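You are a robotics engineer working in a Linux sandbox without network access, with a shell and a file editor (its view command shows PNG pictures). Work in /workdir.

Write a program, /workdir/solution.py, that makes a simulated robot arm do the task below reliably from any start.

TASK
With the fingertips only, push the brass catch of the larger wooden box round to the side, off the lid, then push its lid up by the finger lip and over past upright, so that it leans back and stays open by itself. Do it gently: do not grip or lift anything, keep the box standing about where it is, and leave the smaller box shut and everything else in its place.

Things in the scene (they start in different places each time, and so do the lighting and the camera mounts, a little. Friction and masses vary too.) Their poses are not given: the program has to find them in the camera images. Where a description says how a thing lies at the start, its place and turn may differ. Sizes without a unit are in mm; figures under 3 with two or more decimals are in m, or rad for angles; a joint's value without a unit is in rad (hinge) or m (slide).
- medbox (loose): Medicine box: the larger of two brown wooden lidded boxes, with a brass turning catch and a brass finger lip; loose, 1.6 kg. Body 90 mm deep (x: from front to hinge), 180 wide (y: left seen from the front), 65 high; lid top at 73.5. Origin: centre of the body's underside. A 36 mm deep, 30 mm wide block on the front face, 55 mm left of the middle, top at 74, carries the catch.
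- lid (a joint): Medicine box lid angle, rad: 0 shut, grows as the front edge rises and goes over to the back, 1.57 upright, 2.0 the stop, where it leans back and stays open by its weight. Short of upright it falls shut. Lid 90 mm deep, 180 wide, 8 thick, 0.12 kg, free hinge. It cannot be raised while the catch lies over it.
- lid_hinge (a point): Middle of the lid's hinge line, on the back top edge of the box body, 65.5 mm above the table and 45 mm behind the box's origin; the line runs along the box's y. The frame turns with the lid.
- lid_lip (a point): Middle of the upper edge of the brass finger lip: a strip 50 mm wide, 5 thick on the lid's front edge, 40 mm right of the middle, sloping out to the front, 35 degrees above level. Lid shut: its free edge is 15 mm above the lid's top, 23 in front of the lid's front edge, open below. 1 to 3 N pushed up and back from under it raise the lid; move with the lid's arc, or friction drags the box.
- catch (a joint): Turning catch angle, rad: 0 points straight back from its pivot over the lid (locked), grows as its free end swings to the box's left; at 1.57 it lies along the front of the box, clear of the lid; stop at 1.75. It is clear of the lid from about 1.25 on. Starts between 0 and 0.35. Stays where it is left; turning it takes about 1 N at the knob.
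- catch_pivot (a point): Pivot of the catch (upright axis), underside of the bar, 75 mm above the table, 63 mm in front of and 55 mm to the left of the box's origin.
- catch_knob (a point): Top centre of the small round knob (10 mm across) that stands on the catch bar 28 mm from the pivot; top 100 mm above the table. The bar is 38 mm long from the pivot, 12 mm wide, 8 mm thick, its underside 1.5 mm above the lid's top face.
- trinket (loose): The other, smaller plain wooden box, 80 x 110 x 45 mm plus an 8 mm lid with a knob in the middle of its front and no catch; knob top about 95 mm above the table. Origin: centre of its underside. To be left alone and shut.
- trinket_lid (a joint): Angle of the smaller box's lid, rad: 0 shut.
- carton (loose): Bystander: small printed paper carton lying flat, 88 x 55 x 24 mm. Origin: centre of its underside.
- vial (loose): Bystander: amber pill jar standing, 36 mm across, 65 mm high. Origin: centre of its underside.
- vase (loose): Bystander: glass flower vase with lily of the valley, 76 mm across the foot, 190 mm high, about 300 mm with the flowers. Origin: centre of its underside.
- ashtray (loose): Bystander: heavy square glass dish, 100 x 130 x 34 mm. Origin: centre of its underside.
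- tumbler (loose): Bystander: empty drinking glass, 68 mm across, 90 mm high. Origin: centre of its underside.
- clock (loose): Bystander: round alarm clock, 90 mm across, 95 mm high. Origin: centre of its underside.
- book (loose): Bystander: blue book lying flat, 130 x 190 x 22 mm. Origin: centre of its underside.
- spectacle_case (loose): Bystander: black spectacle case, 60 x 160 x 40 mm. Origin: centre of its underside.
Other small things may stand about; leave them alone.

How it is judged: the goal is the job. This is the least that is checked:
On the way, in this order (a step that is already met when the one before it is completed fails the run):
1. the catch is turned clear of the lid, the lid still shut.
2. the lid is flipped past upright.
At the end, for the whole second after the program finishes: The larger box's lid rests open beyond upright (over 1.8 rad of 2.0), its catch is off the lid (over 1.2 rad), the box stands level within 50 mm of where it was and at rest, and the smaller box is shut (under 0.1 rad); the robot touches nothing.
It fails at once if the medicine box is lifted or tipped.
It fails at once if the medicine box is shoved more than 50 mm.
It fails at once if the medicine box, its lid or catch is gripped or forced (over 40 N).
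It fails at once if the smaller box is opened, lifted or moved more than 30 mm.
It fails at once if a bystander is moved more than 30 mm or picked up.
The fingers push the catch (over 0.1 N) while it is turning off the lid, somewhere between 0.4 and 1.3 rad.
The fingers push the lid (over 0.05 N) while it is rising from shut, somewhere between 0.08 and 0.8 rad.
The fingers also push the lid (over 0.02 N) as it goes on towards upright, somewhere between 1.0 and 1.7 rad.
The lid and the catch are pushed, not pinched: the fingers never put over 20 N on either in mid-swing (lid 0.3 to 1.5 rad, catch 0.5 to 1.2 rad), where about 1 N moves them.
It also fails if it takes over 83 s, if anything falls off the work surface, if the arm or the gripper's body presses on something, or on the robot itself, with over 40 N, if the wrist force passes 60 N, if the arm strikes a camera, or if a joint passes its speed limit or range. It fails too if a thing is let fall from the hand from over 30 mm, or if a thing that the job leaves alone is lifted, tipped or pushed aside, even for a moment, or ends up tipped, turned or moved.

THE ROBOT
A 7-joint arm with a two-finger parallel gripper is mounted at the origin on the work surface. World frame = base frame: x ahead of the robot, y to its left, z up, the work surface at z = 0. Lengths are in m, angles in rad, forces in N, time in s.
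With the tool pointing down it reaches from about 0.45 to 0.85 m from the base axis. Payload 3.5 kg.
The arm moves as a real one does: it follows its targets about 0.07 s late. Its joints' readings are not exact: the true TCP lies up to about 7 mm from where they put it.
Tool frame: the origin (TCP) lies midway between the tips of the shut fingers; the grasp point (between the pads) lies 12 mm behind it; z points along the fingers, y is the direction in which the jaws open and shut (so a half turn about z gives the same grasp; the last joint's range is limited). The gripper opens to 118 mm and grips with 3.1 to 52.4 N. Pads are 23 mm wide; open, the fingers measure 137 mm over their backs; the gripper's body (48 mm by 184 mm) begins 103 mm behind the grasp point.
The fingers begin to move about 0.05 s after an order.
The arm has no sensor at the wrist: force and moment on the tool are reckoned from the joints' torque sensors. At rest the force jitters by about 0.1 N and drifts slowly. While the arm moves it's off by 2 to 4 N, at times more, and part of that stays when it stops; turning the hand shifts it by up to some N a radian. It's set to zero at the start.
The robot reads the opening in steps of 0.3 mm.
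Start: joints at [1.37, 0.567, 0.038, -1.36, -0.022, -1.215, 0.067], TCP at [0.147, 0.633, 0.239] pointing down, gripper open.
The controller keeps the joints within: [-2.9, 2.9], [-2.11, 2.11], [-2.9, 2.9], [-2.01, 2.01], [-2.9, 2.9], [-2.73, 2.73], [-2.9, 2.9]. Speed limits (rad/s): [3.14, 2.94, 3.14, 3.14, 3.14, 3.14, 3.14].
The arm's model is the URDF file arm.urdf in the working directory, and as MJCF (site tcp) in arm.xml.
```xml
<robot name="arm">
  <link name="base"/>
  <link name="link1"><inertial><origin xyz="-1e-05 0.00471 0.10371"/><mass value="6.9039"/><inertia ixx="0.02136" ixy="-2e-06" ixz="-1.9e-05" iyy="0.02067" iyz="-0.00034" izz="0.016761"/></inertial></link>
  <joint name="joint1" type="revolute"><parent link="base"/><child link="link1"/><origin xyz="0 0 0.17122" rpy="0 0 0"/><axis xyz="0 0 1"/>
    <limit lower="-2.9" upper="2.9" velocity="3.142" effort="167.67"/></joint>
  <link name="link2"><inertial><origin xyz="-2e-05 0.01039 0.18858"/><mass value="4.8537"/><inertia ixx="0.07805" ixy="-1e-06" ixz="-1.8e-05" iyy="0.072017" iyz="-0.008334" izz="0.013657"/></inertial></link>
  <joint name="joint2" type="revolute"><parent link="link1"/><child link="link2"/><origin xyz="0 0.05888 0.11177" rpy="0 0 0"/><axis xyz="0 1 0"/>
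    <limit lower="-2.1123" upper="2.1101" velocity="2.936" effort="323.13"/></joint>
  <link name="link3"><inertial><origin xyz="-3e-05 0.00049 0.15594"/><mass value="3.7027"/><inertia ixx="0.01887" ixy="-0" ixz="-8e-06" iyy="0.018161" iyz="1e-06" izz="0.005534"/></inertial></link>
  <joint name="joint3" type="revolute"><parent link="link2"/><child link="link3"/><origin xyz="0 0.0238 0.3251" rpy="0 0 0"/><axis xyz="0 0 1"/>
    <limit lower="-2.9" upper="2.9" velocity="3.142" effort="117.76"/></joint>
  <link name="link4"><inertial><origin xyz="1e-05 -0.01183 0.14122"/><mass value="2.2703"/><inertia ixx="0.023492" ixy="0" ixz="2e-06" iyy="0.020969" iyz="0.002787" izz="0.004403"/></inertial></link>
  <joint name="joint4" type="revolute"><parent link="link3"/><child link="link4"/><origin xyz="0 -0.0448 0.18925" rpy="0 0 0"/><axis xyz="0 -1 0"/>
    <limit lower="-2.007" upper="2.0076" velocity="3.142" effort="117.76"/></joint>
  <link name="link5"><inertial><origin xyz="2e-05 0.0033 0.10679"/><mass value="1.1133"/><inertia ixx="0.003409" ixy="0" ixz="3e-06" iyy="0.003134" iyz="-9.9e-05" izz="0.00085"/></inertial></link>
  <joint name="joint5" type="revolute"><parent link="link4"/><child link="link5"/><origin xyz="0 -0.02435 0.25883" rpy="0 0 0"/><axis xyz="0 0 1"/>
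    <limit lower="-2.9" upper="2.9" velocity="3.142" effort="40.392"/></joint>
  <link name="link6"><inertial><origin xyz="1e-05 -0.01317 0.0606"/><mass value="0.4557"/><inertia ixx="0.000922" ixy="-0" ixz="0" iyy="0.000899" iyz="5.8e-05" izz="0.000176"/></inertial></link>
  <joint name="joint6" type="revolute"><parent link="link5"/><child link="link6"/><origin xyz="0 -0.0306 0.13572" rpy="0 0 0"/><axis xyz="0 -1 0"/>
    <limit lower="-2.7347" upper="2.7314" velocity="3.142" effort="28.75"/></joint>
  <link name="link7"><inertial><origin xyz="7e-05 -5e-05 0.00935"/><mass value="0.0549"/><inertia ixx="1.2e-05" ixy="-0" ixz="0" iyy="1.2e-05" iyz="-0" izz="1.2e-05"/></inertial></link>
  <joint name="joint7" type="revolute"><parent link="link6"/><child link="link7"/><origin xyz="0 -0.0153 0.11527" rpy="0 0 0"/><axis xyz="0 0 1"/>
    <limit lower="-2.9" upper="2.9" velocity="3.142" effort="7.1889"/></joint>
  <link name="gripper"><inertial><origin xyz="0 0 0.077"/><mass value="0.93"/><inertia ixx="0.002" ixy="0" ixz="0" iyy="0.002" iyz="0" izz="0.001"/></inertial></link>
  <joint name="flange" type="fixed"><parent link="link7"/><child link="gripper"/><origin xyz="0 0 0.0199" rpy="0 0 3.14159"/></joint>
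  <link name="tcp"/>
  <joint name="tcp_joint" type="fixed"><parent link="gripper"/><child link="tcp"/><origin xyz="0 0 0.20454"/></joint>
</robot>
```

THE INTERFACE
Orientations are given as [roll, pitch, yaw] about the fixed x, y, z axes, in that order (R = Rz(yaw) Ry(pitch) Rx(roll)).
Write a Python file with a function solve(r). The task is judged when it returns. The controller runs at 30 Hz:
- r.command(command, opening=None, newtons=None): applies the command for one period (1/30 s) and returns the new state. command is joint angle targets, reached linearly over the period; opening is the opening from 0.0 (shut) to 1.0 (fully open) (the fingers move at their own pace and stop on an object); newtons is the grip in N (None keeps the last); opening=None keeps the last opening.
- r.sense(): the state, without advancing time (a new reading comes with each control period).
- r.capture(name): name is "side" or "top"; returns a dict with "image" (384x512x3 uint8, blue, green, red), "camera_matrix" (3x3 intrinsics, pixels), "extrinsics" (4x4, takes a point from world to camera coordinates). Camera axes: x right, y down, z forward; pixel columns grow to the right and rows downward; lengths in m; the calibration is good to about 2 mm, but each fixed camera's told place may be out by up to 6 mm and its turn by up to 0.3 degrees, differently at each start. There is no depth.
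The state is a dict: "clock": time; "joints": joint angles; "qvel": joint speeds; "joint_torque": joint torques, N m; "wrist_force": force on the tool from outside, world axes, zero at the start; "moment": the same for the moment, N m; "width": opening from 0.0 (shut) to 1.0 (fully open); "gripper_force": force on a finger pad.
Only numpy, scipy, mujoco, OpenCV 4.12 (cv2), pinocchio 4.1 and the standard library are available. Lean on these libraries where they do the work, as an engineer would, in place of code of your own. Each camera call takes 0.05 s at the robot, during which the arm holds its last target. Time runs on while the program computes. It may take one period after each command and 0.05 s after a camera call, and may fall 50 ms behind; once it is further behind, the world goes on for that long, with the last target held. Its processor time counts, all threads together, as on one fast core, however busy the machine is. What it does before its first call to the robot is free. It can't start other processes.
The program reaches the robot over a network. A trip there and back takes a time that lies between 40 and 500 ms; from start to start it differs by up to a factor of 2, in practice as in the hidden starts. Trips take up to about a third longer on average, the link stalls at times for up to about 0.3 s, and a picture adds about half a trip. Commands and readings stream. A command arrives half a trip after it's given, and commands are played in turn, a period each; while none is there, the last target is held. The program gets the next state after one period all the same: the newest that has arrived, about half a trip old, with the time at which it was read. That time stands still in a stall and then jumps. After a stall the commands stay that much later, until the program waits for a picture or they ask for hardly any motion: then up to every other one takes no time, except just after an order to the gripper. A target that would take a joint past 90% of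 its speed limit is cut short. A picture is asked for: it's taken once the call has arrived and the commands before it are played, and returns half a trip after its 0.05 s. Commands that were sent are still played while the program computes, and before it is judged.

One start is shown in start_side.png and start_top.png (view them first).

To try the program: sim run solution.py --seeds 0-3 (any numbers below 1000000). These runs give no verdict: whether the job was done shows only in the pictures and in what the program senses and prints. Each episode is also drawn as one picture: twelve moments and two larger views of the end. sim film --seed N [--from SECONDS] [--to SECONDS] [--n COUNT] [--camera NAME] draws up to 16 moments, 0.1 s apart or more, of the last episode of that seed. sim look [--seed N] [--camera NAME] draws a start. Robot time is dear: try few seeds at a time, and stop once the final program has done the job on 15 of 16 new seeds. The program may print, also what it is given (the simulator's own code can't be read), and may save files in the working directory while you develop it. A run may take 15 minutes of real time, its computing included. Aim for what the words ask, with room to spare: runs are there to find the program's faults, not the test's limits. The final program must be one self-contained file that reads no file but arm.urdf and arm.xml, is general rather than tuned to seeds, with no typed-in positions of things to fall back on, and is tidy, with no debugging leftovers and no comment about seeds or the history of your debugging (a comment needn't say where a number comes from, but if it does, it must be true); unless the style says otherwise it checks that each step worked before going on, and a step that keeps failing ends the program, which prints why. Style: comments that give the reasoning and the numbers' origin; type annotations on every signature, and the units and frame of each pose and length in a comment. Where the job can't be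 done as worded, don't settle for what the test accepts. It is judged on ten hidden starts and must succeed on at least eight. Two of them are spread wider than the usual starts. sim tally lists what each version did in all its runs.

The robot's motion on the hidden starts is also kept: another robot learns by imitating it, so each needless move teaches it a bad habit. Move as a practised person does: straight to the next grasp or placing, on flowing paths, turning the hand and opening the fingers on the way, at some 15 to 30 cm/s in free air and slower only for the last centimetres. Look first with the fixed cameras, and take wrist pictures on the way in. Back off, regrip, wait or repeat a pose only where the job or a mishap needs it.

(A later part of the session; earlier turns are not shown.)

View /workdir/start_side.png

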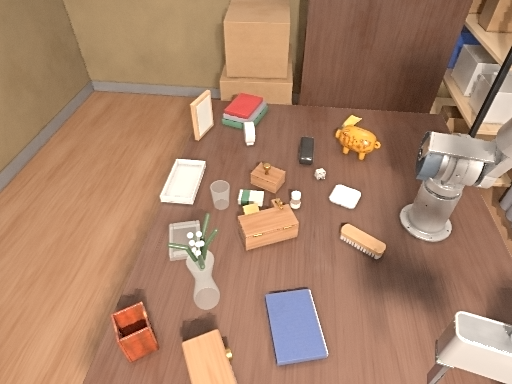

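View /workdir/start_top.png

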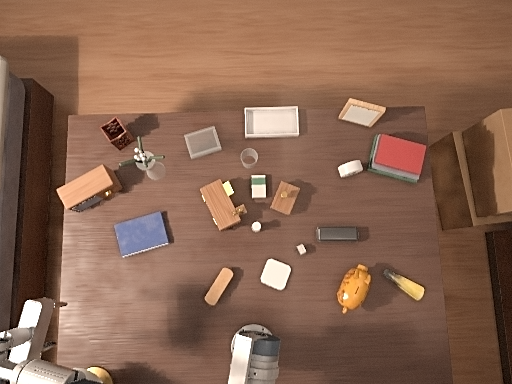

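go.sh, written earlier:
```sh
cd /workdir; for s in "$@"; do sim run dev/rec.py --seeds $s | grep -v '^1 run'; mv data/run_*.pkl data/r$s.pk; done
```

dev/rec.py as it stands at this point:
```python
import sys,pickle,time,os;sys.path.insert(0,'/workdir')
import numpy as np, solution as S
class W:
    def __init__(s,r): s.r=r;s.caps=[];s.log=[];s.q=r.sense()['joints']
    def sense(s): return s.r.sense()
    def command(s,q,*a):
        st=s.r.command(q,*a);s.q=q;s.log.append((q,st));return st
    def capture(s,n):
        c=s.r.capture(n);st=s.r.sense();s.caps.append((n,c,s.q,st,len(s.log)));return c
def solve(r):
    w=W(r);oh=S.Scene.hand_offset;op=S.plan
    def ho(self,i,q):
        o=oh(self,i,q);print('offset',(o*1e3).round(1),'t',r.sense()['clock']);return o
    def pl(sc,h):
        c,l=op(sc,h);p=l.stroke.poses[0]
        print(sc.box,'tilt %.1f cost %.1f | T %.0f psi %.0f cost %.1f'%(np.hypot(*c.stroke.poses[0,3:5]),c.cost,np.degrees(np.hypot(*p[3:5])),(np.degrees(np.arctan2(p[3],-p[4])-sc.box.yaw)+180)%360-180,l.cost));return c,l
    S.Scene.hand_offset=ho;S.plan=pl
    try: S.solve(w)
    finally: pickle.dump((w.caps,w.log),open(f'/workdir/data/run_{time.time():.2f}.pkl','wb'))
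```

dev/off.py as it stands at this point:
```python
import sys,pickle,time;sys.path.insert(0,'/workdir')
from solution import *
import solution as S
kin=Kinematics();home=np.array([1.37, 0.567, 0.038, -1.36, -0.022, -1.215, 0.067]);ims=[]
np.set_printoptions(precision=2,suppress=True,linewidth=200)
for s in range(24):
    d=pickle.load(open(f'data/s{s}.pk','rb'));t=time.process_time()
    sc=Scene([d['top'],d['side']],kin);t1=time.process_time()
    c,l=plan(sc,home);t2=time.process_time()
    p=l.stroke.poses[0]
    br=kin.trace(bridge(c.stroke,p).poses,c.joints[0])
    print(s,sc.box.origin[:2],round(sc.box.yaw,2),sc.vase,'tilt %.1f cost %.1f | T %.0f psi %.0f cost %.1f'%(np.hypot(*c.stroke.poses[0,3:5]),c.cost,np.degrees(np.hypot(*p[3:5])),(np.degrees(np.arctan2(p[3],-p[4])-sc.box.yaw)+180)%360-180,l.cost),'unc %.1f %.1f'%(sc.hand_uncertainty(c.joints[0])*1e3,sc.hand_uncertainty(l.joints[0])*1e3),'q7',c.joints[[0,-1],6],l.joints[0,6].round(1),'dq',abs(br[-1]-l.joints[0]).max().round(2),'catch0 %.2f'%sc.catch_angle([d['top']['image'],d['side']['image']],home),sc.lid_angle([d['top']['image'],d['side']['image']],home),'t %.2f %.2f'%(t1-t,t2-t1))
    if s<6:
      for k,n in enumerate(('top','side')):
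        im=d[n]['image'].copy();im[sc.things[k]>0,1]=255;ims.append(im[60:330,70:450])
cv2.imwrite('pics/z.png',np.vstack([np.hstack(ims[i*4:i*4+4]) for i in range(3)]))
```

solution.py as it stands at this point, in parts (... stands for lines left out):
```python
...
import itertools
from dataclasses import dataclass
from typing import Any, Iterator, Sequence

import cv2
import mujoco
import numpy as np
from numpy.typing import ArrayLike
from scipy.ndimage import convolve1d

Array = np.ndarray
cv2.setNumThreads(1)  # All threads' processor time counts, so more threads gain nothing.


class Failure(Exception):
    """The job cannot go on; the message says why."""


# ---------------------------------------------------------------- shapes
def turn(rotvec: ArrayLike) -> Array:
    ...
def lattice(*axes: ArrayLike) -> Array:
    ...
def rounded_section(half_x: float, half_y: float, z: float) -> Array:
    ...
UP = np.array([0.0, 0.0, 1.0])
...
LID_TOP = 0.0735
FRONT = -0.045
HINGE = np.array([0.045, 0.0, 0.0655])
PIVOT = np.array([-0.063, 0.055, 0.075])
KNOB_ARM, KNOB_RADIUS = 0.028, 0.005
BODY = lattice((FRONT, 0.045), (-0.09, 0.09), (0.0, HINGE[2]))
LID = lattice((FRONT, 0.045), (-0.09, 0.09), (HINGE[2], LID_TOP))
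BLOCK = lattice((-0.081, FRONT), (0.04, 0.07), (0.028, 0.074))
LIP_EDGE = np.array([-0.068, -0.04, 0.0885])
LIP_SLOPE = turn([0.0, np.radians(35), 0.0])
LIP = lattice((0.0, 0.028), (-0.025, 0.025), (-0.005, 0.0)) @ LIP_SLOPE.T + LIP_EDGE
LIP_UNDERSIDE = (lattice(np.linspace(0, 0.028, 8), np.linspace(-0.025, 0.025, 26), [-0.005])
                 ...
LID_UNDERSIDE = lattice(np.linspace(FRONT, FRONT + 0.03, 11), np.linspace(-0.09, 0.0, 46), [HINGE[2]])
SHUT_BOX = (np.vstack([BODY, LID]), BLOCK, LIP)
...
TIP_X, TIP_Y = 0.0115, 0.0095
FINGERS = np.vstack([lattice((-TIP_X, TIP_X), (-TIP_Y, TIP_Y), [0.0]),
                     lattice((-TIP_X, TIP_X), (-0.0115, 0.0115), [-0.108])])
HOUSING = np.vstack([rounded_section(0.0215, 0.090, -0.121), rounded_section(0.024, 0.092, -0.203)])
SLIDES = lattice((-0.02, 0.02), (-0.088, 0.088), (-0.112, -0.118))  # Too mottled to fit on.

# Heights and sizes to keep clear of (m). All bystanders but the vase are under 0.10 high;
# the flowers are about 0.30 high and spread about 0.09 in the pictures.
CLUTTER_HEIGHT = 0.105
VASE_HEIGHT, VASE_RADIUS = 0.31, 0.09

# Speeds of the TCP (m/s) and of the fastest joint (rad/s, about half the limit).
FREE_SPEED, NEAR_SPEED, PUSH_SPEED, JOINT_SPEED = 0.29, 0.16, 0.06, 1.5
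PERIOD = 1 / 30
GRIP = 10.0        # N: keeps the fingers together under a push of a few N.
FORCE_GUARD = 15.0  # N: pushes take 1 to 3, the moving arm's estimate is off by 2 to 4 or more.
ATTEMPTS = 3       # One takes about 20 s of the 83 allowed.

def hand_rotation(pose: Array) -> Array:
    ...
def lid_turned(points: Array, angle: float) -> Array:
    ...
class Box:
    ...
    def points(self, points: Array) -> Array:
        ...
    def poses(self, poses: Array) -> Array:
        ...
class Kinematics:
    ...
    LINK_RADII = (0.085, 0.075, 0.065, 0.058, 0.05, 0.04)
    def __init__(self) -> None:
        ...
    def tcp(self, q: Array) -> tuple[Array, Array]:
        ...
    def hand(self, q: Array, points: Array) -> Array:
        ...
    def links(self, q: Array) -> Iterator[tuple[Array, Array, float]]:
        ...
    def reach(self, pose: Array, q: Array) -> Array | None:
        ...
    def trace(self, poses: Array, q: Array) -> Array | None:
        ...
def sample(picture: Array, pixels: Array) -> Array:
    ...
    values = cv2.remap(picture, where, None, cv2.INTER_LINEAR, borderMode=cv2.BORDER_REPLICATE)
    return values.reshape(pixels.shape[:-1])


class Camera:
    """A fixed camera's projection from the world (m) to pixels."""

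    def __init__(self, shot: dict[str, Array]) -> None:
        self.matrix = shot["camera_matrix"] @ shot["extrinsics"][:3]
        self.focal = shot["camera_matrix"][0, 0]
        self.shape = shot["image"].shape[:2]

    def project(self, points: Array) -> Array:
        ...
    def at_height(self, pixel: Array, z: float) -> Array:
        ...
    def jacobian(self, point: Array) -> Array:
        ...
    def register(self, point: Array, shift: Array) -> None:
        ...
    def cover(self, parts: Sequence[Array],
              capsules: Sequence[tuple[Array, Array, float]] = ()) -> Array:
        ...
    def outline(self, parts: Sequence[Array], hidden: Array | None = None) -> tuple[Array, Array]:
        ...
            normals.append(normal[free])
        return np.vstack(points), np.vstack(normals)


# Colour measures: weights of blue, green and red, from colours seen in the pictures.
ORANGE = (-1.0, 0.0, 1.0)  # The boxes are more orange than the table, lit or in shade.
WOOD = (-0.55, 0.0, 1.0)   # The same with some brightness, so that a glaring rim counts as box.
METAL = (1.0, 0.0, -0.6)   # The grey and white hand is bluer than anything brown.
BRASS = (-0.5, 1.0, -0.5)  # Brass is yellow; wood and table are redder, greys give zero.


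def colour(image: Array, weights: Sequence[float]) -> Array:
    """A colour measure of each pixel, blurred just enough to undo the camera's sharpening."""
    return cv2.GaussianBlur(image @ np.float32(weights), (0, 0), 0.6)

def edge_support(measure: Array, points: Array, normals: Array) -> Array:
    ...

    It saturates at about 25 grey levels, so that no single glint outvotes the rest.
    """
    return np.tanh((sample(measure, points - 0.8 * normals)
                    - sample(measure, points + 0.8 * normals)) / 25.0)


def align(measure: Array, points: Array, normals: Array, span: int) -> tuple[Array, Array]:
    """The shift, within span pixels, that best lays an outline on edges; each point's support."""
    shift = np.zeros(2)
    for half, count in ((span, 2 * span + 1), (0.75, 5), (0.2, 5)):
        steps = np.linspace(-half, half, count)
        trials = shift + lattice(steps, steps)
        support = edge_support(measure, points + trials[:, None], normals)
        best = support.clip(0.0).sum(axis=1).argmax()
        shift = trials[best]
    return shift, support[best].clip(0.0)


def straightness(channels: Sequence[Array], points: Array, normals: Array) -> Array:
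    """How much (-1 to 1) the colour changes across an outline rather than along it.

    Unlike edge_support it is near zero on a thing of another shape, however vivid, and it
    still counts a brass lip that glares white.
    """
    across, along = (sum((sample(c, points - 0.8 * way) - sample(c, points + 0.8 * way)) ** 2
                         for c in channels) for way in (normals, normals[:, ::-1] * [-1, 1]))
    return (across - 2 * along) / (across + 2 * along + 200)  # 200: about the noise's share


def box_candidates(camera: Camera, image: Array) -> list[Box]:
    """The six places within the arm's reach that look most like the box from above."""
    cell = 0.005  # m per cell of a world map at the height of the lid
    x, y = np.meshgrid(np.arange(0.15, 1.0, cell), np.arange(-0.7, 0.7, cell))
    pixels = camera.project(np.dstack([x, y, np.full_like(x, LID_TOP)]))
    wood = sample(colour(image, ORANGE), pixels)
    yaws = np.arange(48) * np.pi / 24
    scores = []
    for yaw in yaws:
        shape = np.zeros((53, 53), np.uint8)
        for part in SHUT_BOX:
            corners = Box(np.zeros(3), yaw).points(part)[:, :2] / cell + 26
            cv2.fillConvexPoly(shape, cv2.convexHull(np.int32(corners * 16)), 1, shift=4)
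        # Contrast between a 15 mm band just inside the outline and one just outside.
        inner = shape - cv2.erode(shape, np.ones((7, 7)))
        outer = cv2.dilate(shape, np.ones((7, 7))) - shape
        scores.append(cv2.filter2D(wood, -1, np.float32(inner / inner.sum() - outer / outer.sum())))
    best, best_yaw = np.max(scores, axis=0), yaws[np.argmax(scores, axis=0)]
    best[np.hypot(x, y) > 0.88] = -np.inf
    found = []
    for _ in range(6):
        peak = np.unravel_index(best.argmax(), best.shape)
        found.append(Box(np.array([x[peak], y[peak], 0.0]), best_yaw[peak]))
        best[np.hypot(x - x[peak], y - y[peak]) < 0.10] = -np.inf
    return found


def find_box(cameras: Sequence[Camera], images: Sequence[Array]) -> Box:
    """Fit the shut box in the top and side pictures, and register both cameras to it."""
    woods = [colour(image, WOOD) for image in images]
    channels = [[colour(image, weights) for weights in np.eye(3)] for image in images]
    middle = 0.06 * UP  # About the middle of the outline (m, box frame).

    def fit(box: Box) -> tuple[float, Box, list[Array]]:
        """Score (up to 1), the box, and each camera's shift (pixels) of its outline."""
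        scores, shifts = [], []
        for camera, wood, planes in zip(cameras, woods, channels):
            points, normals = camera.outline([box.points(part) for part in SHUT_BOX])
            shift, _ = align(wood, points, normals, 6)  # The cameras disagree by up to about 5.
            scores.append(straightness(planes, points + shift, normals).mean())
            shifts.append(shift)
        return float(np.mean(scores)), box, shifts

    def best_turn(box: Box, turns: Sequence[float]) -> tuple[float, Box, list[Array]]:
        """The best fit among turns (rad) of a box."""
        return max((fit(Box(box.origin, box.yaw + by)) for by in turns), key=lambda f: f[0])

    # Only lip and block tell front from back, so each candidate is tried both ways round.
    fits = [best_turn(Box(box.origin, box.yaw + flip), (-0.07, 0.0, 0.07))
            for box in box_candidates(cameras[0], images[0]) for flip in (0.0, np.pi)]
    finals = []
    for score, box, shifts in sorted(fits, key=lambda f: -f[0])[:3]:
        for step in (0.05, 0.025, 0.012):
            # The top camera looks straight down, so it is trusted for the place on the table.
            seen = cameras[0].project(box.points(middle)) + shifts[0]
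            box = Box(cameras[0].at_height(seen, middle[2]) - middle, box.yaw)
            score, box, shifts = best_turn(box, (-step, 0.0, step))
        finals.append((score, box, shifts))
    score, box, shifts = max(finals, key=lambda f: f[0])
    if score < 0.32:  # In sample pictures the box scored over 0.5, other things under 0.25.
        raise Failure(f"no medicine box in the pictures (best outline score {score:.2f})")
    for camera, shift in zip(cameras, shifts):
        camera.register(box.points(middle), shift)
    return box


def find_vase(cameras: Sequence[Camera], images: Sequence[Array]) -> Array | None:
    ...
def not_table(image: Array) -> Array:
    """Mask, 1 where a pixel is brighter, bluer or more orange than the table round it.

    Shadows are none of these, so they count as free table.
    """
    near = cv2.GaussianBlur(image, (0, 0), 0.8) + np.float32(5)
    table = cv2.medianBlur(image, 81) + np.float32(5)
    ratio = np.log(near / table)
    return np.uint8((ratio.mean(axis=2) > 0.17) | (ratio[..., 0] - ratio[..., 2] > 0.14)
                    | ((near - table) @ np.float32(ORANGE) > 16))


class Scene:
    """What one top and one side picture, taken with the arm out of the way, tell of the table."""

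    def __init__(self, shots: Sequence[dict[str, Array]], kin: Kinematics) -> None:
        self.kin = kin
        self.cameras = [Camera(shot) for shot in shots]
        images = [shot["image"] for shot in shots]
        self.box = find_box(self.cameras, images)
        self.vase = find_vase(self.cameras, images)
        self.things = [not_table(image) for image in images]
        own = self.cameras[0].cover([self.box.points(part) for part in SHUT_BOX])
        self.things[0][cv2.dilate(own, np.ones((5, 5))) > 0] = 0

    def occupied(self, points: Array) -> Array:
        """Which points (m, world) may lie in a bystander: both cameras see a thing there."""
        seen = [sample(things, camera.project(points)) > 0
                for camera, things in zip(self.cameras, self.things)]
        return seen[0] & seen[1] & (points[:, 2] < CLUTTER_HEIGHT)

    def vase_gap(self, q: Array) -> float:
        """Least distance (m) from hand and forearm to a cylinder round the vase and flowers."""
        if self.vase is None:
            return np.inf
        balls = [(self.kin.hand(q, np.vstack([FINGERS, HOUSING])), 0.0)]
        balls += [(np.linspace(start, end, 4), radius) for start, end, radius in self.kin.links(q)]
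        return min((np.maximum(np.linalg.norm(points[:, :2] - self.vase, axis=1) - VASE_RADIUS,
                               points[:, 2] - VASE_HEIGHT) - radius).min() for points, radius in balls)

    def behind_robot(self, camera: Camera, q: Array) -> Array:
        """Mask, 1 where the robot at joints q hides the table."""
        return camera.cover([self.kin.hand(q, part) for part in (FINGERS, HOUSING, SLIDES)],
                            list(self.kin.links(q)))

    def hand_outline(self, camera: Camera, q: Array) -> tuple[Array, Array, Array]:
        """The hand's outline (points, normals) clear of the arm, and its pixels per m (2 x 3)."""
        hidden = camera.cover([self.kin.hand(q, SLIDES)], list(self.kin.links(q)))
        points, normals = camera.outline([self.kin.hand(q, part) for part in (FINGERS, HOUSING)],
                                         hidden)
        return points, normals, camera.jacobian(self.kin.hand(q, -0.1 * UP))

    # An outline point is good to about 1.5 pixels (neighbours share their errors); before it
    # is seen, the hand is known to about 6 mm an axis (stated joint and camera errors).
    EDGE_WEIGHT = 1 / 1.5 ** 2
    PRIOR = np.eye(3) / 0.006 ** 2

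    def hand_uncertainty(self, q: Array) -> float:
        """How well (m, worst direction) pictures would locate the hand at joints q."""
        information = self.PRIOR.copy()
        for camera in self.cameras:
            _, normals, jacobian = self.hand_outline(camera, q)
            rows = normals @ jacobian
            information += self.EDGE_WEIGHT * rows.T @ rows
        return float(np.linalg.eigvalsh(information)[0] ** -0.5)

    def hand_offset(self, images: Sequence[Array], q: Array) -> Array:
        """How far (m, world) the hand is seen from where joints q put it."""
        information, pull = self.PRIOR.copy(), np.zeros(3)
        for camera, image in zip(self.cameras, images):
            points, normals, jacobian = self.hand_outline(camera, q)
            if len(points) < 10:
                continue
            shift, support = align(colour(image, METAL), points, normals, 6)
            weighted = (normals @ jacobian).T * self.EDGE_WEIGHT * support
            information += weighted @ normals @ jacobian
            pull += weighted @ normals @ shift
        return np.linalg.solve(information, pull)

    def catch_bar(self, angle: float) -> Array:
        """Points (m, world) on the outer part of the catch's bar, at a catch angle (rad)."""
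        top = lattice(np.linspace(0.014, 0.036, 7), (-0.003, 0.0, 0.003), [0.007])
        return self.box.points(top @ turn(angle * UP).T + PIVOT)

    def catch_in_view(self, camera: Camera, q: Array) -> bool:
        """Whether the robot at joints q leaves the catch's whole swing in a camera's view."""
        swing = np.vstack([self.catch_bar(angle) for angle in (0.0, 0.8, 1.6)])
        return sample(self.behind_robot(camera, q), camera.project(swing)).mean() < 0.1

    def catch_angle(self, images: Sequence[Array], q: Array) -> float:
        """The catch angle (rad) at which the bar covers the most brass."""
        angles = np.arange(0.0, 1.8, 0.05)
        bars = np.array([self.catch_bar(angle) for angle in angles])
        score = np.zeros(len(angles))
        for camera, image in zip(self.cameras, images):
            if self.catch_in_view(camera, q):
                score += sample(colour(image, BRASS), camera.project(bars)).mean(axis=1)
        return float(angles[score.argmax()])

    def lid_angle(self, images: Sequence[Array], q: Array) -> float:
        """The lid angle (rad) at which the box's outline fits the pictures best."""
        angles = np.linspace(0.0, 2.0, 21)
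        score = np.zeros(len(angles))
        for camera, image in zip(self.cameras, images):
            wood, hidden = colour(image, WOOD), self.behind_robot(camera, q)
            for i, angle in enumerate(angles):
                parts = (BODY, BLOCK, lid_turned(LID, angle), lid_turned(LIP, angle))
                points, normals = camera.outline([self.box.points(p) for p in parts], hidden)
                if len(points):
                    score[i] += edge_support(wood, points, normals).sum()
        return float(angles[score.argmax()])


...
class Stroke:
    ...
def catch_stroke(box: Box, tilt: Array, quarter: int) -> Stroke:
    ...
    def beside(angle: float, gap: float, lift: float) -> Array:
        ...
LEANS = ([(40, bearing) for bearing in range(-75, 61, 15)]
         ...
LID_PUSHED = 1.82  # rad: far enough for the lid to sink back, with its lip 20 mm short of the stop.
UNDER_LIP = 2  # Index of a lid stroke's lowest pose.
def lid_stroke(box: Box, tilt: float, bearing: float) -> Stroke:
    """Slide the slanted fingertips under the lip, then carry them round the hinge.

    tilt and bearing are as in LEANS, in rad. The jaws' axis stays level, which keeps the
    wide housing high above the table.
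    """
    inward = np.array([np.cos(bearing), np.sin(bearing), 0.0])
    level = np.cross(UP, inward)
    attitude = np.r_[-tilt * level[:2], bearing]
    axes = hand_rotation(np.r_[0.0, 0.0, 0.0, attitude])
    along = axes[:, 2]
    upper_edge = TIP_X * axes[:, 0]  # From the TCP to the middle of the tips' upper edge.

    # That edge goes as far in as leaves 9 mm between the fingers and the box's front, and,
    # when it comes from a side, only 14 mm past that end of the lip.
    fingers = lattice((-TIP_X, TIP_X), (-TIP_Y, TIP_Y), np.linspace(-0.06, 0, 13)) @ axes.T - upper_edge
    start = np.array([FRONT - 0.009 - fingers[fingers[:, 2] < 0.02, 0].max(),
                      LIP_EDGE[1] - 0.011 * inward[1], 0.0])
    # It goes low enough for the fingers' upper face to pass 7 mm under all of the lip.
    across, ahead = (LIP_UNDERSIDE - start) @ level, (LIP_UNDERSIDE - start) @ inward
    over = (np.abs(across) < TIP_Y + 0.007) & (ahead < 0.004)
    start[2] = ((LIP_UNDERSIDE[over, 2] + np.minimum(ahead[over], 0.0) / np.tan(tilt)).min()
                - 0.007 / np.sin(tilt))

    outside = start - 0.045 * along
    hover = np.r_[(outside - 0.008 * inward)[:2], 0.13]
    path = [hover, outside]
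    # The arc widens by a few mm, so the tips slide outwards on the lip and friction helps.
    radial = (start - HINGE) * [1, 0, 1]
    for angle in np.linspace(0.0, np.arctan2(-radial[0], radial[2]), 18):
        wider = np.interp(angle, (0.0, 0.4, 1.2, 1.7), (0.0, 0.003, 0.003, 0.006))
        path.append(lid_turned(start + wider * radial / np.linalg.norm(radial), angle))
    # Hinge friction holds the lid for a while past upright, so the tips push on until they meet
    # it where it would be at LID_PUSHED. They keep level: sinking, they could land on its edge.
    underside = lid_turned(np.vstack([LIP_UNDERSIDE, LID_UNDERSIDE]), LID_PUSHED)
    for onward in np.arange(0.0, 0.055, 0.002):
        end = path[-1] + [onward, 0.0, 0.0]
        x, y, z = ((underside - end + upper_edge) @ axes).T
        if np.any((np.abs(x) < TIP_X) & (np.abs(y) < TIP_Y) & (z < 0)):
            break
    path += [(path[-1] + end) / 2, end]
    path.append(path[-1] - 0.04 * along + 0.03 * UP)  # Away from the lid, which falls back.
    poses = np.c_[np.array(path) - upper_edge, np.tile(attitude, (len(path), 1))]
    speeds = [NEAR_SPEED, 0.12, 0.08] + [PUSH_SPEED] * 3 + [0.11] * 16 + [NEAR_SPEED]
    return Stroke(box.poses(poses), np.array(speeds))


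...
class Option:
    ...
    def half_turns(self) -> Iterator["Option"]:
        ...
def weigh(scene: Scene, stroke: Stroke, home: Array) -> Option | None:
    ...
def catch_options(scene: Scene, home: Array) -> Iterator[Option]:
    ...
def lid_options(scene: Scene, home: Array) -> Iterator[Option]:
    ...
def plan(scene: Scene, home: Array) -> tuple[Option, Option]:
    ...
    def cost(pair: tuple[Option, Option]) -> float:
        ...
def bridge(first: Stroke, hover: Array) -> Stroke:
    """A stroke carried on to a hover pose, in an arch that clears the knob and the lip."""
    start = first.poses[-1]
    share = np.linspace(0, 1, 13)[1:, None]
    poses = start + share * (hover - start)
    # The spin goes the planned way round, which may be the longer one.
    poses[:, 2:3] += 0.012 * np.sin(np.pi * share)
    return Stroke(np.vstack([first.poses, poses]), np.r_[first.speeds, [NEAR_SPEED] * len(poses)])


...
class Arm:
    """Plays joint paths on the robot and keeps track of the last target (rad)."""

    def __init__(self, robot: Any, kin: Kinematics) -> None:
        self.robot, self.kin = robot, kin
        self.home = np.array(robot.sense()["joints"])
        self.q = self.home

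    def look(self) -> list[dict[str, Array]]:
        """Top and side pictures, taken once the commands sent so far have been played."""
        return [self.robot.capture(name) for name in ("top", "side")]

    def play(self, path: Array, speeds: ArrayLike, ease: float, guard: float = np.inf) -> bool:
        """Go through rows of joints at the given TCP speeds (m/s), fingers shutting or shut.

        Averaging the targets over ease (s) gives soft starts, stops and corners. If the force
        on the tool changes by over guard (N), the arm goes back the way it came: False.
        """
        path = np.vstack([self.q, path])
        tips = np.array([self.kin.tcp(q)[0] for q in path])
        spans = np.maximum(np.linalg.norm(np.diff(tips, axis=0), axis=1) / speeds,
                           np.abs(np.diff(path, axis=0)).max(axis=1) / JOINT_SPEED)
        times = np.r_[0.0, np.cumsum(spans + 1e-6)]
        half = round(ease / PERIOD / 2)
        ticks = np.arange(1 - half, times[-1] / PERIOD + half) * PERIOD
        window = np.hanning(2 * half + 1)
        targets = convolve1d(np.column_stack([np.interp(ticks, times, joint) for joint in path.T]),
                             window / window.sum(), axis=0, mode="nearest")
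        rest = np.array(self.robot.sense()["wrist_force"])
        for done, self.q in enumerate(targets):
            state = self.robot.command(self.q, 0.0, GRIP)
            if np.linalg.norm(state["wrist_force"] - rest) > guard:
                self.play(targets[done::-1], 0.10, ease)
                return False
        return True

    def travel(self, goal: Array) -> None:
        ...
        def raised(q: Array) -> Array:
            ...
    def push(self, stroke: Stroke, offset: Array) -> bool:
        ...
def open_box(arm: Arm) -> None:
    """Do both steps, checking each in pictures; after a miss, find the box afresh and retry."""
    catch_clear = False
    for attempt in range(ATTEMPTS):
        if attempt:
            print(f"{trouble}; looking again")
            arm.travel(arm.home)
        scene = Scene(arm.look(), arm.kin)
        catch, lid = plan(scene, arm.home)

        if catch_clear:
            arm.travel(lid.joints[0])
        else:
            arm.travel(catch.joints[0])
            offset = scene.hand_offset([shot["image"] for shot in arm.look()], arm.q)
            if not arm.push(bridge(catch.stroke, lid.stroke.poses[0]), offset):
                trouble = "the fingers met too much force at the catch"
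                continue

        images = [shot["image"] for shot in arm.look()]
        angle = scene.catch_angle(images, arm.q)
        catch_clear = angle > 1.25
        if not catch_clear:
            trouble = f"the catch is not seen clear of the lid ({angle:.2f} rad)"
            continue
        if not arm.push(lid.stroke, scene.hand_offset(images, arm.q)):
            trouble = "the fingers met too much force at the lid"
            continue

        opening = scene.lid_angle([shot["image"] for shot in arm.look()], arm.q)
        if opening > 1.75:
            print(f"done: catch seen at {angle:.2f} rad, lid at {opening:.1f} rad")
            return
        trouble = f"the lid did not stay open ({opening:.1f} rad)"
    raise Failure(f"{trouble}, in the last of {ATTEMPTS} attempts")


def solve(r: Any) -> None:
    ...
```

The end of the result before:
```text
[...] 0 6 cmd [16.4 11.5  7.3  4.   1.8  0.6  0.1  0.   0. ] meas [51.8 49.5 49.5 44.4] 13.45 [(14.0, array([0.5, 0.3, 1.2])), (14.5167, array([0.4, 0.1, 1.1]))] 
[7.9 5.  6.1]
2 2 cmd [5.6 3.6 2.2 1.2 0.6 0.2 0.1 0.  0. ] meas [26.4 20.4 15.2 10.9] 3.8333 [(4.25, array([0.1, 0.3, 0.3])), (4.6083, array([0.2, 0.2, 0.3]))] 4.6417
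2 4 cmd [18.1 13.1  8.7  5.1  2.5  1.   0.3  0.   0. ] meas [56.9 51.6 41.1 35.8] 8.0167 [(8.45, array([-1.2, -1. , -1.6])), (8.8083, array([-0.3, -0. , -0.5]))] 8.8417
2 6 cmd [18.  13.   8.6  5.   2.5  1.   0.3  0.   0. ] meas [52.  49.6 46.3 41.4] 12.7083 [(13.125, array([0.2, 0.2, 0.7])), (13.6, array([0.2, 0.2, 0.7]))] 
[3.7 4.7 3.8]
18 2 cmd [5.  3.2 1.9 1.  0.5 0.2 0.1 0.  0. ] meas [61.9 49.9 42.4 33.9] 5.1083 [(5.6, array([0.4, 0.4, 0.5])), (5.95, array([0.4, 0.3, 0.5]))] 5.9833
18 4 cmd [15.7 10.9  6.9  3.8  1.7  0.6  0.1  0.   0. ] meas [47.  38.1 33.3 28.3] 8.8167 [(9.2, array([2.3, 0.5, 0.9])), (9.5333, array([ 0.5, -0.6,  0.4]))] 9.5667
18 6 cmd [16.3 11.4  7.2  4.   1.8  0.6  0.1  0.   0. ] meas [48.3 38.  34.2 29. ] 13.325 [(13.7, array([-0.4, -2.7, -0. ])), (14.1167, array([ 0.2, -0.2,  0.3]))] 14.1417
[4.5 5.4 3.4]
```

```bash
cd /workdir; cat > dev/cc.py <<'E'
import sys,pickle,glob;sys.path.insert(0,'/workdir')
from solution import *
np.set_printoptions(precision=2,suppress=True,linewidth=250)
kin=Kinematics();home=np.array([1.37, 0.567, 0.038, -1.36, -0.022, -1.215, 0.067]);neg=[];pos=[]
for s in range(24):
    d=pickle.load(open(f'data/s{s}.pk','rb'));neg.append((Scene([d['top'],d['side']],kin),[d['top']['image'],d['side']['image']],home))
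for f in sorted(glob.glob('data/r*.pk')):
    caps,log=pickle.load(open(f,'rb'));pos.append((Scene([caps[0][1],caps[1][1]],kin),[caps[4][1]['image'],caps[5][1]['image']],caps[4][2]))
A=np.arange(-.1,1.85,.05)
def est(sc,I,q,W,norm,mode,only=None):
    S=np.zeros(len(A))
    for k,(c,i) in enumerate(zip(sc.cameras,I)):
        if not sc.catch_in_view(c,q) or only not in(None,k): continue
        B=colour(i,W)
        if norm: B=B/(colour(i,(.3,.3,.3))+20)*100
        def at(ys): return sample(B,c.project(np.array([sc.box.points(lattice(np.linspace(.014,.034,7),ys,[.006])@turn(a*UP).T+PIVOT) for a in A]))).mean(1)
        m=at((-.003,0,.003));l=at((.012,.015));r=at((-.012,-.015))
        S+={0:m,1:m-(l+r)/2,2:m-np.maximum(l,r)}[mode]
    return A[S.argmax()],S[A>1.25].max()-S[A<1.].max()
for W in(BRASS,(-.65,1,-.35),(-.4,1,-.6)):
 for norm in(0,1):
  for mode in(0,1,2):
    n=np.array([est(*x,W,norm,mode) for x in neg]);p=np.array([est(*x,W,norm,mode) for x in pos])
    n0=np.array([est(*x,W,norm,mode,0) for x in neg]);n1=np.array([est(*x,W,norm,mode,1) for x in neg])
    print(W,norm,mode,'neg max %.2f marg %.1f (wrong top %d side %d)'%(n[:,0].max(),n[:,1].max(),(n0[:,0]>1).sum(),(n1[:,0]>1).sum()),'pos marg %.1f'%p[:,1].min(),p[:,0])
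E
python3 dev/cc.py
```

```text
(-0.5, 1.0, -0.5) 0 0 neg max 1.35 marg 2.3 (wrong top 0 side 3) pos marg 3.0 [1.4  1.35 1.5  1.7  1.7  1.6  1.6  1.8  1.45 1.45]
(-0.5, 1.0, -0.5) 0 1 neg max 1.10 marg -1.0 (wrong top 0 side 3) pos marg -3.9 [1.4  1.3  1.5  1.7  1.7  1.6  1.65 0.9  1.45 1.45]
(-0.5, 1.0, -0.5) 0 2 neg max 1.35 marg 2.6 (wrong top 0 side 3) pos marg -0.7 [1.45 1.4  1.55 1.75 1.7  1.55 1.65 1.05 1.45 1.5 ]
(-0.5, 1.0, -0.5) 1 0 neg max 0.90 marg -0.8 (wrong top 0 side 2) pos marg 1.2 [1.4  1.35 1.5  1.7  1.7  1.6  1.65 1.8  1.5  1.45]
(-0.5, 1.0, -0.5) 1 1 neg max 0.50 marg -2.6 (wrong top 0 side 1) pos marg -2.9 [1.5  1.35 1.5  1.7  1.75 1.65 1.7  0.8  1.55 1.5 ]
(-0.5, 1.0, -0.5) 1 2 neg max 1.60 marg 0.5 (wrong top 0 side 2) pos marg -0.8 [1.45 1.45 1.55 1.7  1.7  1.6  1.65 1.05 1.5  1.55]
(-0.65, 1, -0.35) 0 0 neg max 0.50 marg -5.8 (wrong top 0 side 1) pos marg 2.3 [1.4  1.3  1.5  1.7  1.7  1.55 1.6  1.8  1.5  1.45]
(-0.65, 1, -0.35) 0 1 neg max 0.55 marg -5.3 (wrong top 0 side 0) pos marg -0.7 [1.45 1.35 1.5  1.75 1.7  1.6  1.65 0.8  1.5  1.5 ]
(-0.65, 1, -0.35) 0 2 neg max 0.45 marg -5.9 (wrong top 0 side 1) pos marg -1.3 [ 1.45  1.3   1.55  1.7   1.7   1.55  1.6  -0.1   1.5   1.45]
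(-0.65, 1, -0.35) 1 0 neg max 0.45 marg -7.4 (wrong top 0 side 0) pos marg 1.4 [1.45 1.2  1.5  1.55 1.75 1.45 1.65 1.55 1.75 1.3 ]
(-0.65, 1, -0.35) 1 1 neg max 0.45 marg -3.8 (wrong top 0 side 0) pos marg 2.3 [1.6  1.25 1.5  1.8  1.75 1.55 1.7  1.45 1.6  1.45]
(-0.65, 1, -0.35) 1 2 neg max 0.40 marg -4.1 (wrong top 0 side 0) pos marg 2.5 [1.65 1.3  1.65 1.7  1.65 1.6  1.65 1.55 1.75 1.4 ]
(-0.4, 1, -0.6) 0 0 neg max 1.60 marg 5.9 (wrong top 4 side 5) pos marg 3.0 [1.35 1.55 1.45 1.7  1.7  1.6  1.65 1.8  1.4  1.45]
(-0.4, 1, -0.6) 0 1 neg max 1.45 marg 0.7 (wrong top 0 side 3) pos marg -6.1 [1.35 1.05 1.45 1.6  1.7  1.55 1.6  0.9  1.4  1.4 ]
(-0.4, 1, -0.6) 0 2 neg max 1.40 marg 5.8 (wrong top 1 side 4) pos marg -0.4 [1.4  1.5  1.55 1.7  1.8  1.5  1.65 1.1  1.45 1.5 ]
(-0.4, 1, -0.6) 1 0 neg max 1.55 marg 1.4 (wrong top 0 side 2) pos marg 1.2 [1.4  1.4  1.5  1.7  1.7  1.6  1.65 1.8  1.45 1.45]
(-0.4, 1, -0.6) 1 1 neg max 0.90 marg -0.7 (wrong top 0 side 2) pos marg -7.0 [1.45 1.35 1.5  1.7  1.75 1.65 1.7  0.8  1.5  1.5 ]
(-0.4, 1, -0.6) 1 2 neg max 1.50 marg 3.0 (wrong top 0 side 2) pos marg -3.3 [1.45 1.4  1.55 1.7  1.7  1.6  1.6  1.   1.5  1.55]
```

```bash
cd /workdir; python3 - <<'E'
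s=open('solution.py').read()
def rep(a,b):
    global s
    assert a in s,a
    s=s.replace(a,b)
def between(a,b,new):
    global s
    i=s.index(a);j=s.index(b,i);s=s[:i]+new+s[j:]
rep('METAL = (1.0, 0.0, -0.6)   # The grey and white hand is bluer than anything brown.\n','')
rep('BRASS = (-0.5, 1.0, -0.5)  # Brass is yellow; wood and table are redder, greys give zero.','BRASS = (-0.62, 1.0, -0.38)  # Brass is yellow; wood, table and greys all give about zero.')
between('def straightness(','def box_candidates(','''def greyness(image: Array) -> Array:
    """Blue against red whatever the shading, scaled so that hand and table are some 50 apart."""
    return 200 * np.log((colour(image, (1, 0, 0)) + 10) / (colour(image, (0, 0, 1)) + 10))


def gradients(image: Array) -> list[Array]:
    """Products xx, xy and yy of the colour's change over 1.6 pixels, summed over the channels."""
    smooth = cv2.GaussianBlur(np.float32(image), (0, 0), 0.6)
    x, y = cv2.Scharr(smooth, -1, 1, 0) / 20, cv2.Scharr(smooth, -1, 0, 1) / 20
    return [(a * b).sum(axis=2) for a, b in ((x, x), (x, y), (y, y))]


def straightness(products: Sequence[Array], points: Array, normals: Array) -> Array:
    """How much (-1 to 1) the colour changes across an outline rather than along it.

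    Unlike edge_support it is near zero on a thing of another shape, however vivid, and it
    does not mind which side is the brighter. Changes under about 20 grey levels count little.
    """
    xx, xy, yy = (sample(product, points) for product in products)
    across = xx * normals[:, 0] ** 2 + 2 * xy * normals.prod(axis=1) + yy * normals[:, 1] ** 2
    along = xx + yy - across
    return (across - 2 * along) / (across + 2 * along + 400)


''')
rep("    channels = [[colour(image, weights) for weights in np.eye(3)] for image in images]\n","    edges = [gradients(image) for image in images]\n")
rep("camera, wood, planes in zip(cameras, woods, channels)","camera, wood, products in zip(cameras, woods, edges)")
rep("straightness(planes,","straightness(products,")
between("def align(","def greyness(",'''def align(measure: Array, points: Array, normals: Array) -> Array:
    """The shift (pixels) that best lays an outline on the edges of a colour measure."""
    shift = np.zeros(2)
    for half, count in ((6, 13), (0.75, 5), (0.2, 5)):  # The cameras disagree by up to about 5.
        steps = np.linspace(-half, half, count)
        trials = shift + lattice(steps, steps)
        support = edge_support(measure, points + trials[:, None], normals)
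        shift = trials[support.clip(0.0).sum(axis=1).argmax()]
    return shift


''')
rep("shift, _ = align(wood, points, normals, 6)  # The cameras disagree by up to about 5.","shift = align(wood, points, normals)")
rep("        self.things = [","        self.backdrop = [gradients(image) for image in images]\n        self.things = [")
between("    # An outline point is good to about","    def catch_bar(",'''    def hand_uncertainty(self, q: Array) -> float:
        """How well (m, worst direction) pictures would locate the hand at joints q."""
        information = np.eye(3) / HAND_SPREAD ** 2
        for camera in self.cameras:
            _, normals, jacobian = self.hand_outline(camera, q)
            rows = normals @ jacobian / 1.5  # Pixels of error a point; neighbours err alike.
            information += rows.T @ rows
        return float(np.linalg.eigvalsh(information)[0] ** -0.5)

    def hand_offset(self, shots: Sequence[Shot], expected: Array, spread: float) -> Array:
        """How far (m, world) the hand is seen from where its joints put it.

        Every offset within 20 mm is weighed by how well the outline then fits both pictures
        at once, and by its distance from the expected offset, known to within spread (m).
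        """
        steps = np.linspace(-0.02, 0.02, 41)
        offsets = np.stack(np.meshgrid(steps, steps, steps), axis=-1).reshape(41, -1, 3)
        belief = -0.5 * (((offsets - expected) / spread) ** 2).sum(axis=-1)
        shifts = np.linspace(-10, 10, 41)  # pixels, in half steps
        shifts = np.dstack(np.meshgrid(shifts, shifts)).reshape(-1, 1, 2)
        for camera, backdrop, shot in zip(self.cameras, self.backdrop, shots):
            points, normals, jacobian = self.hand_outline(camera, shot["joints"])
            if len(points):
                # Edges that were there before the hand came are not the hand's.
                fit = (straightness(gradients(shot["image"]), points + shifts, normals)
                       - straightness(backdrop, points + shifts, normals).clip(0.0)
                       + edge_support(greyness(shot["image"]), points + shifts, normals))
                evidence = np.float32(fit.sum(axis=1).reshape(41, 41)) / 4  # Neighbours err alike.
                belief += sample(evidence, 2 * (offsets @ jacobian.T + 10))
        weights = np.exp(belief - belief.max()).ravel()
        return weights @ offsets.reshape(-1, 3) / weights.sum()

''')
rep("def catch_angle(self, images: Sequence[Array], q: Array)","def catch_angle(self, shots: Sequence[Shot])")
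rep('''        for camera, image in zip(self.cameras, images):
            if self.catch_in_view(camera, q):
                score += sample(colour(image, BRASS),''','''        for camera, shot in zip(self.cameras, shots):
            if self.catch_in_view(camera, shot["joints"]):
                score += sample(colour(shot["image"], BRASS),''')
rep("def lid_angle(self, images: Sequence[Array], q: Array)","def lid_angle(self, shots: Sequence[Shot])")
rep('''        for camera, image in zip(self.cameras, images):
            wood, hidden = colour(image, WOOD), self.behind_robot(camera, q)''','''        for camera, shot in zip(self.cameras, shots):
            wood, hidden = colour(shot["image"], WOOD), self.behind_robot(camera, shot["joints"])''')
rep("Array = np.ndarray\n","Array = np.ndarray\nShot = dict[str, Array]  # What r.capture returns, and the \"joints\" read with it.\n")
s=s.replace("shot: dict[str, Array]","shot: Shot").replace("Sequence[dict[str, Array]]","Sequence[Shot]").replace("list[dict[str, Array]]","list[Shot]")
rep('return [self.robot.capture(name) for name in ("top", "side")]','return [{**self.robot.capture(name), "joints": np.array(self.robot.sense()["joints"])}\n                for name in ("top", "side")]')
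rep("# Speeds of the TCP","""# How far (m, an axis) the hand may be from its place as the cameras see it, going by the
# stated joint and camera errors; and how much that changes once it has been measured nearby.
HAND_SPREAD, HAND_DRIFT = 0.007, 0.004

# Speeds of the TCP""")
rep("ticks = np.arange(1 - half, times[-1] / PERIOD + half) * PERIOD","# Three periods more at the end let the lagging arm arrive before a picture is taken.\n        ticks = np.arange(1 - half, times[-1] / PERIOD + half + 3) * PERIOD")
rep("np.r_[first.speeds, [NEAR_SPEED] * len(poses)])","\n                  np.r_[first.speeds, [NEAR_SPEED] * (len(poses) - 1), PUSH_SPEED])")
s=s.replace("poses]), \n","poses]),\n")
rep("speeds = [NEAR_SPEED, 0.12, 0.08] + [PUSH_SPEED] * 3 + [0.11] * 16 + [NEAR_SPEED]","speeds = [NEAR_SPEED, 0.12, 0.08] + [PUSH_SPEED] * 3 + [0.11] * 15 + [0.08, 0.12]")
between("        if catch_clear:\n","    raise Failure(f\"{trouble}",'''        offset, spread = np.zeros(3), HAND_SPREAD
        if catch_clear:
            arm.travel(lid.joints[0])
        else:
            arm.travel(catch.joints[0])
            offset, spread = scene.hand_offset(arm.look(), offset, spread), HAND_DRIFT
            if not arm.push(bridge(catch.stroke, lid.stroke.poses[0]), offset):
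                trouble = "the fingers met too much force at the catch"
                continue

        shots = arm.look()
        angle = scene.catch_angle(shots)
        catch_clear = angle > 1.22  # Clear from about 1.25; the estimate moves in steps of 0.05.
        if not catch_clear:
            trouble = f"the catch is not seen clear of the lid ({angle:.2f} rad)"
            continue
        if not arm.push(lid.stroke, scene.hand_offset(shots, offset, spread)):
            trouble = "the fingers met too much force at the lid"
            continue

        opening = scene.lid_angle(arm.look())
        if opening > 1.75:
            print(f"done: catch seen at {angle:.2f} rad, lid at {opening:.1f} rad")
            return
        trouble = f"the lid did not stay open ({opening:.1f} rad)"
''')
open('solution.py','w').write(s)
E
sed -i 's/def ho(self,i,q)/def ho(self,*a)/; s/o=oh(self,i,q)/o=oh(self,*a)/' dev/rec.py
sed -i "s/sc.catch_angle(\[d\['top'\]\['image'\],d\['side'\]\['image'\]\],home),sc.lid_angle(\[d\['top'\]\['image'\],d\['side'\]\['image'\]\],home)/sc.catch_angle(SH),round(sc.lid_angle(SH),1)/; s/^    c,l=plan/    SH=[dict(d[n],joints=home) for n in('top','side')];c,l=plan/" dev/off.py; python3 dev/off.py; mkdir -p data/old; mv data/r*.pk data/old; bash dev/go.sh 1 11 13 18 6 10
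```

```text
0 [0.52 0.17] 1.48 [0.67 0.39] tilt 0.4 cost 1.5 | T 50 psi 30 cost 0.4 unc 1.8 1.3 q7 [-1.15 -2.62] -2.4 dq 0.04 catch0 0.30 0.0 t 0.47 0.15
1 [ 0.55 -0.23] 3.46 [0.63 0.42] tilt 0.1 cost 1.4 | T 50 psi 15 cost 0.4 unc 2.1 1.5 q7 [ 0.94 -0.58] -0.5 dq 0.14 catch0 0.00 0.0 t 0.42 0.17
2 [0.56 0.3 ] 0.44 [0.67 0.39] tilt 0.1 cost 2.9 | T 50 psi 75 cost 2.4 unc 2.1 1.6 q7 [ 0.17 -1.15] -2.4 dq 0.18 catch0 0.25 0.0 t 0.44 0.14
3 [ 0.56 -0.26] 1.18 [0.64 0.38] tilt 0.2 cost 1.5 | T 40 psi -30 cost 0.8 unc 2.1 1.4 q7 [-0.05 -1.55] -2.0 dq 0.08 catch0 0.10 0.0 t 0.40 0.15
4 [0.57 0.15] 4.97 [0.65 0.41] tilt 0.0 cost 1.1 | T 50 psi 0 cost 2.6 unc 2.2 1.4 q7 [ 0.12 -1.35] -0.6 dq 0.11 catch0 0.15 0.0 t 0.44 0.15
5 [ 0.57 -0.24] 7.54 [0.7  0.38] tilt 0.1 cost 1.6 | T 50 psi -15 cost 0.7 unc 2.4 1.8 q7 [-0.08 -1.58] -2.2 dq 0.11 catch0 0.30 0.0 t 0.44 0.14
6 [0.52 0.25] 3.78 [0.67 0.42] tilt 0.0 cost 0.6 | T 50 psi 90 cost 4.4 unc 1.7 1.0 q7 [-0.16 -1.71] -0.7 dq 0.12 catch0 0.00 0.0 t 0.41 0.17
7 [ 0.54 -0.22] 3.8 [0.64 0.42] tilt 0.0 cost 0.8 | T 50 psi -15 cost 0.3 unc 1.8 1.3 q7 [ 0.63 -0.89] -0.4 dq 0.1 catch0 0.25 0.0 t 0.42 0.15
8 [0.63 0.15] 0.93 [0.66 0.41] tilt 0.0 cost 0.9 | T 40 psi 60 cost 1.2 unc 2.0 1.4 q7 [-0.62 -2.02] -2.3 dq 0.11 catch0 0.15 0.0 t 0.39 0.14
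9 [ 0.49 -0.3 ] 4.25 [0.7  0.38] tilt 0.0 cost 1.3 | T 50 psi -30 cost 0.8 unc 2.3 1.6 q7 [ 0.06 -1.41] -0.5 dq 0.08 catch0 0.10 0.0 t 0.40 0.14
10 [0.62 0.24] 0.31 [0.63 0.42] tilt 0.0 cost 4.3 | T 50 psi 60 cost 1.2 unc 2.2 1.6 q7 [ 0.18 -1.21] -2.3 dq 0.12 catch0 0.35 0.0 t 0.39 0.13
11 [0.6  0.08] 2.79 [0.64 0.38] tilt 0.0 cost 1.0 | T 40 psi -45 cost 1.5 unc 2.3 1.4 q7 [ 0.48 -1.07] -2.2 dq 0.2 catch0 0.05 0.0 t 0.41 0.14
12 [ 0.49 -0.09] 6.15 [0.66 0.37] tilt 0.4 cost 1.6 | T 50 psi 90 cost 2.0 unc 1.9 2.0 q7 [ 0.08 -1.33] -2.6 dq 0.1 catch0 0.30 0.0 t 0.41 0.11
13 [ 0.61 -0.24] 0.07 [0.69 0.45] tilt 0.0 cost 1.5 | T 40 psi 30 cost 1.0 unc 2.9 1.5 q7 [-0.36 -1.75] -2.1 dq 0.07 catch0 0.40 0.0 t 0.40 0.15
14 [ 0.53 -0.27] 1.89 [0.67 0.41] tilt 0.1 cost 1.6 | T 50 psi -45 cost 1.0 unc 2.7 1.9 q7 [ 0.77 -0.78] -2.2 dq 0.18 catch0 0.15 0.0 t 0.41 0.14
15 [0.62 0.17] 1.78 [0.68 0.42] tilt 0.1 cost 1.4 | T 50 psi 15 cost 0.4 unc 2.2 1.4 q7 [ 0.07 -1.41] -2.2 dq 0.15 catch0 0.35 0.0 t 0.42 0.15
16 [ 0.54 -0.18] 3.98 [0.63 0.37] tilt 0.0 cost 0.8 | T 50 psi -15 cost 0.6 unc 1.8 1.4 q7 [ 0.52 -0.99] -0.4 dq 0.09 catch0 0.25 0.0 t 0.41 0.15
17 [0.58 0.19] 6.22 [0.64 0.38] tilt 0.1 cost 3.3 | T 50 psi 90 cost 2.0 unc 2.4 1.8 q7 [ 0.52 -0.82] 0.7 dq 0.02 catch0 0.15 0.0 t 0.42 0.13
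18 [ 0.54 -0.12] 5.02 [0.69 0.43] tilt 0.3 cost 1.4 | T 40 psi -60 cost 2.1 unc 2.0 1.9 q7 [ 1.2  -0.26] -0.4 dq 0.15 catch0 0.05 0.0 t 0.41 0.14
19 [ 0.64 -0.18] 5.95 [0.67 0.35] tilt 0.1 cost 0.9 | T 50 psi 60 cost 1.0 unc 1.9 1.4 q7 [ 0.18 -1.23] -2.3 dq 0.1 catch0 0.55 0.0 t 0.41 0.12
20 [ 0.51 -0.2 ] 3.6 [0.68 0.35] tilt 0.0 cost 1.1 | T 50 psi -15 cost 0.3 unc 2.1 1.3 q7 [ 0.83 -0.7 ] -0.2 dq 0.1 catch0 0.20 0.0 t 0.40 0.15
21 [0.63 0.16] 2.24 [0.69 0.4 ] tilt 0.0 cost 1.0 | T 50 psi -15 cost 0.4 unc 2.0 1.5 q7 [-0.42 -1.93] -2.2 dq 0.13 catch0 0.30 0.0 t 0.40 0.15
22 [ 0.56 -0.08] 3.14 [0.65 0.42] tilt 0.0 cost 1.2 | T 40 psi 15 cost 0.7 unc 2.5 1.3 q7 [-0.11 -1.66] -0.2 dq 0.04 catch0 0.15 0.0 t 0.40 0.18
23 [0.6  0.14] 5.27 [0.69 0.38] tilt 0.1 cost 2.8 | T 50 psi 0 cost 1.7 unc 2.0 1.3 q7 [-0.19 -1.61] -0.6 dq 0.12 catch0 0.10 0.0 t 0.39 0.14
seed 1: ran (17.52 s, 0.68 s of it while the program computed)
  peaks (forces smoothed over 0.04 s; joint_speed as a share of its limit): {'wrist_N': 2.51, 'joint_speed': 0.48}
  printed:
    Box(origin=array([ 0.54889389, -0.23124319,  0.        ]), yaw=np.float64(3.4642917352885174)) tilt 0.1 cost 1.4 | T 50 psi 15 cost 0.4
    offset [ 0.  11.9  1. ] t 6.9083
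    offset [-2.9 12.1 -0.1] t 11.2583
    done: catch seen at 1.30 rad, lid at 2.0 rad
seed 1 drawn, picture: /workdir/pics/film_38_1.png
seed 11: ran (15.78 s, 0.73 s of it while the program computed)
  peaks (forces smoothed over 0.04 s; joint_speed as a share of its limit): {'wrist_N': 5.76, 'joint_speed': 0.48}
  printed:
    Box(origin=array([0.59988116, 0.07754414, 0.        ]), yaw=np.float64(2.793893571891069)) tilt 0.0 cost 1.0 | T 40 psi -60 cost 1.9
    offset [-4.3  1.   3.7] t 5.6
    offset [-3.6  2.8  5.1] t 9.4667
    done: catch seen at 1.45 rad, lid at 2.0 rad
seed 11 drawn, picture: /workdir/pics/film_39_11.png
seed 13: ran (17.85 s, 0.56 s of it while the program computed)
  peaks (forces smoothed over 0.04 s; joint_speed as a share of its limit): {'wrist_N': 1.9, 'joint_speed': 0.48}
  printed:
    Box(origin=array([ 0.61496615, -0.24312598,  0.        ]), yaw=np.float64(0.0738996938995747)) tilt 0.0 cost 1.5 | T 40 psi 30 cost 1.0
    offset [12.2  2.4  1.1] t 6.7667
    offset [12.6  3.2  4.3] t 11.175
    done: catch seen at 1.65 rad, lid at 2.0 rad
seed 13 drawn, picture: /workdir/pics/film_40_13.png
seed 18: ran (16.28 s, 0.62 s of it while the program computed)
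  peaks (forces smoothed over 0.04 s; joint_speed as a share of its limit): {'wrist_N': 2.83, 'joint_speed': 0.48}
  printed:
    Box(origin=array([ 0.54006482, -0.12354798,  0.        ]), yaw=np.float64(5.01918836818384)) tilt 0.3 cost 1.4 | T 40 psi -60 cost 1.6
    offset [6.2 2.8 0.8] t 6.1333
    offset [5.7 5.6 1.7] t 9.8333
    done: catch seen at 1.70 rad, lid at 2.0 rad
seed 18 drawn, picture: /workdir/pics/film_41_18.png
seed 6: ran (22.19 s, 1.27 s of it while the program computed)
  peaks (forces smoothed over 0.04 s; joint_speed as a share of its limit): {'wrist_N': 13.38, 'joint_speed': 0.48}
  printed:
    Box(origin=array([0.51884806, 0.2505298 , 0.        ]), yaw=np.float64(3.784091123087667)) tilt 0.0 cost 0.6 | T 50 psi 90 cost 4.4
    offset [-1.4 -0.2  4.9] t 4.7833
    the fingers met too much force at the catch; looking again
    Box(origin=array([0.51884806, 0.2505298 , 0.        ]), yaw=np.float64(3.796091123087667)) tilt 0.0 cost 0.6 | T 50 psi 90 cost 4.6
    offset [-1.8  0.2  5.3] t 16.1583
    offset [-4.3  2.1  4. ] t 20.8
    stopped: the push is out of reach once the hand's offset is allowed for
seed 6 drawn, picture: /workdir/pics/film_42_6.png
seed 10: ran (15.95 s, 0.65 s of it while the program computed)
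  peaks (forces smoothed over 0.04 s; joint_speed as a share of its limit): {'wrist_N': 8.21, 'joint_speed': 0.48}
  printed:
    Box(origin=array([0.61772191, 0.2371759 , 0.        ]), yaw=np.float64(0.30679938779914945)) tilt 0.0 cost 4.3 | T 50 psi 60 cost 1.2
    offset [2.9 2.8 4.9] t 5.1167
    offset [5.4 3.4 6.5] t 9.5417
    done: catch seen at 1.55 rad, lid at 2.0 rad
seed 10 drawn, picture: /workdir/pics/film_43_10.png
```

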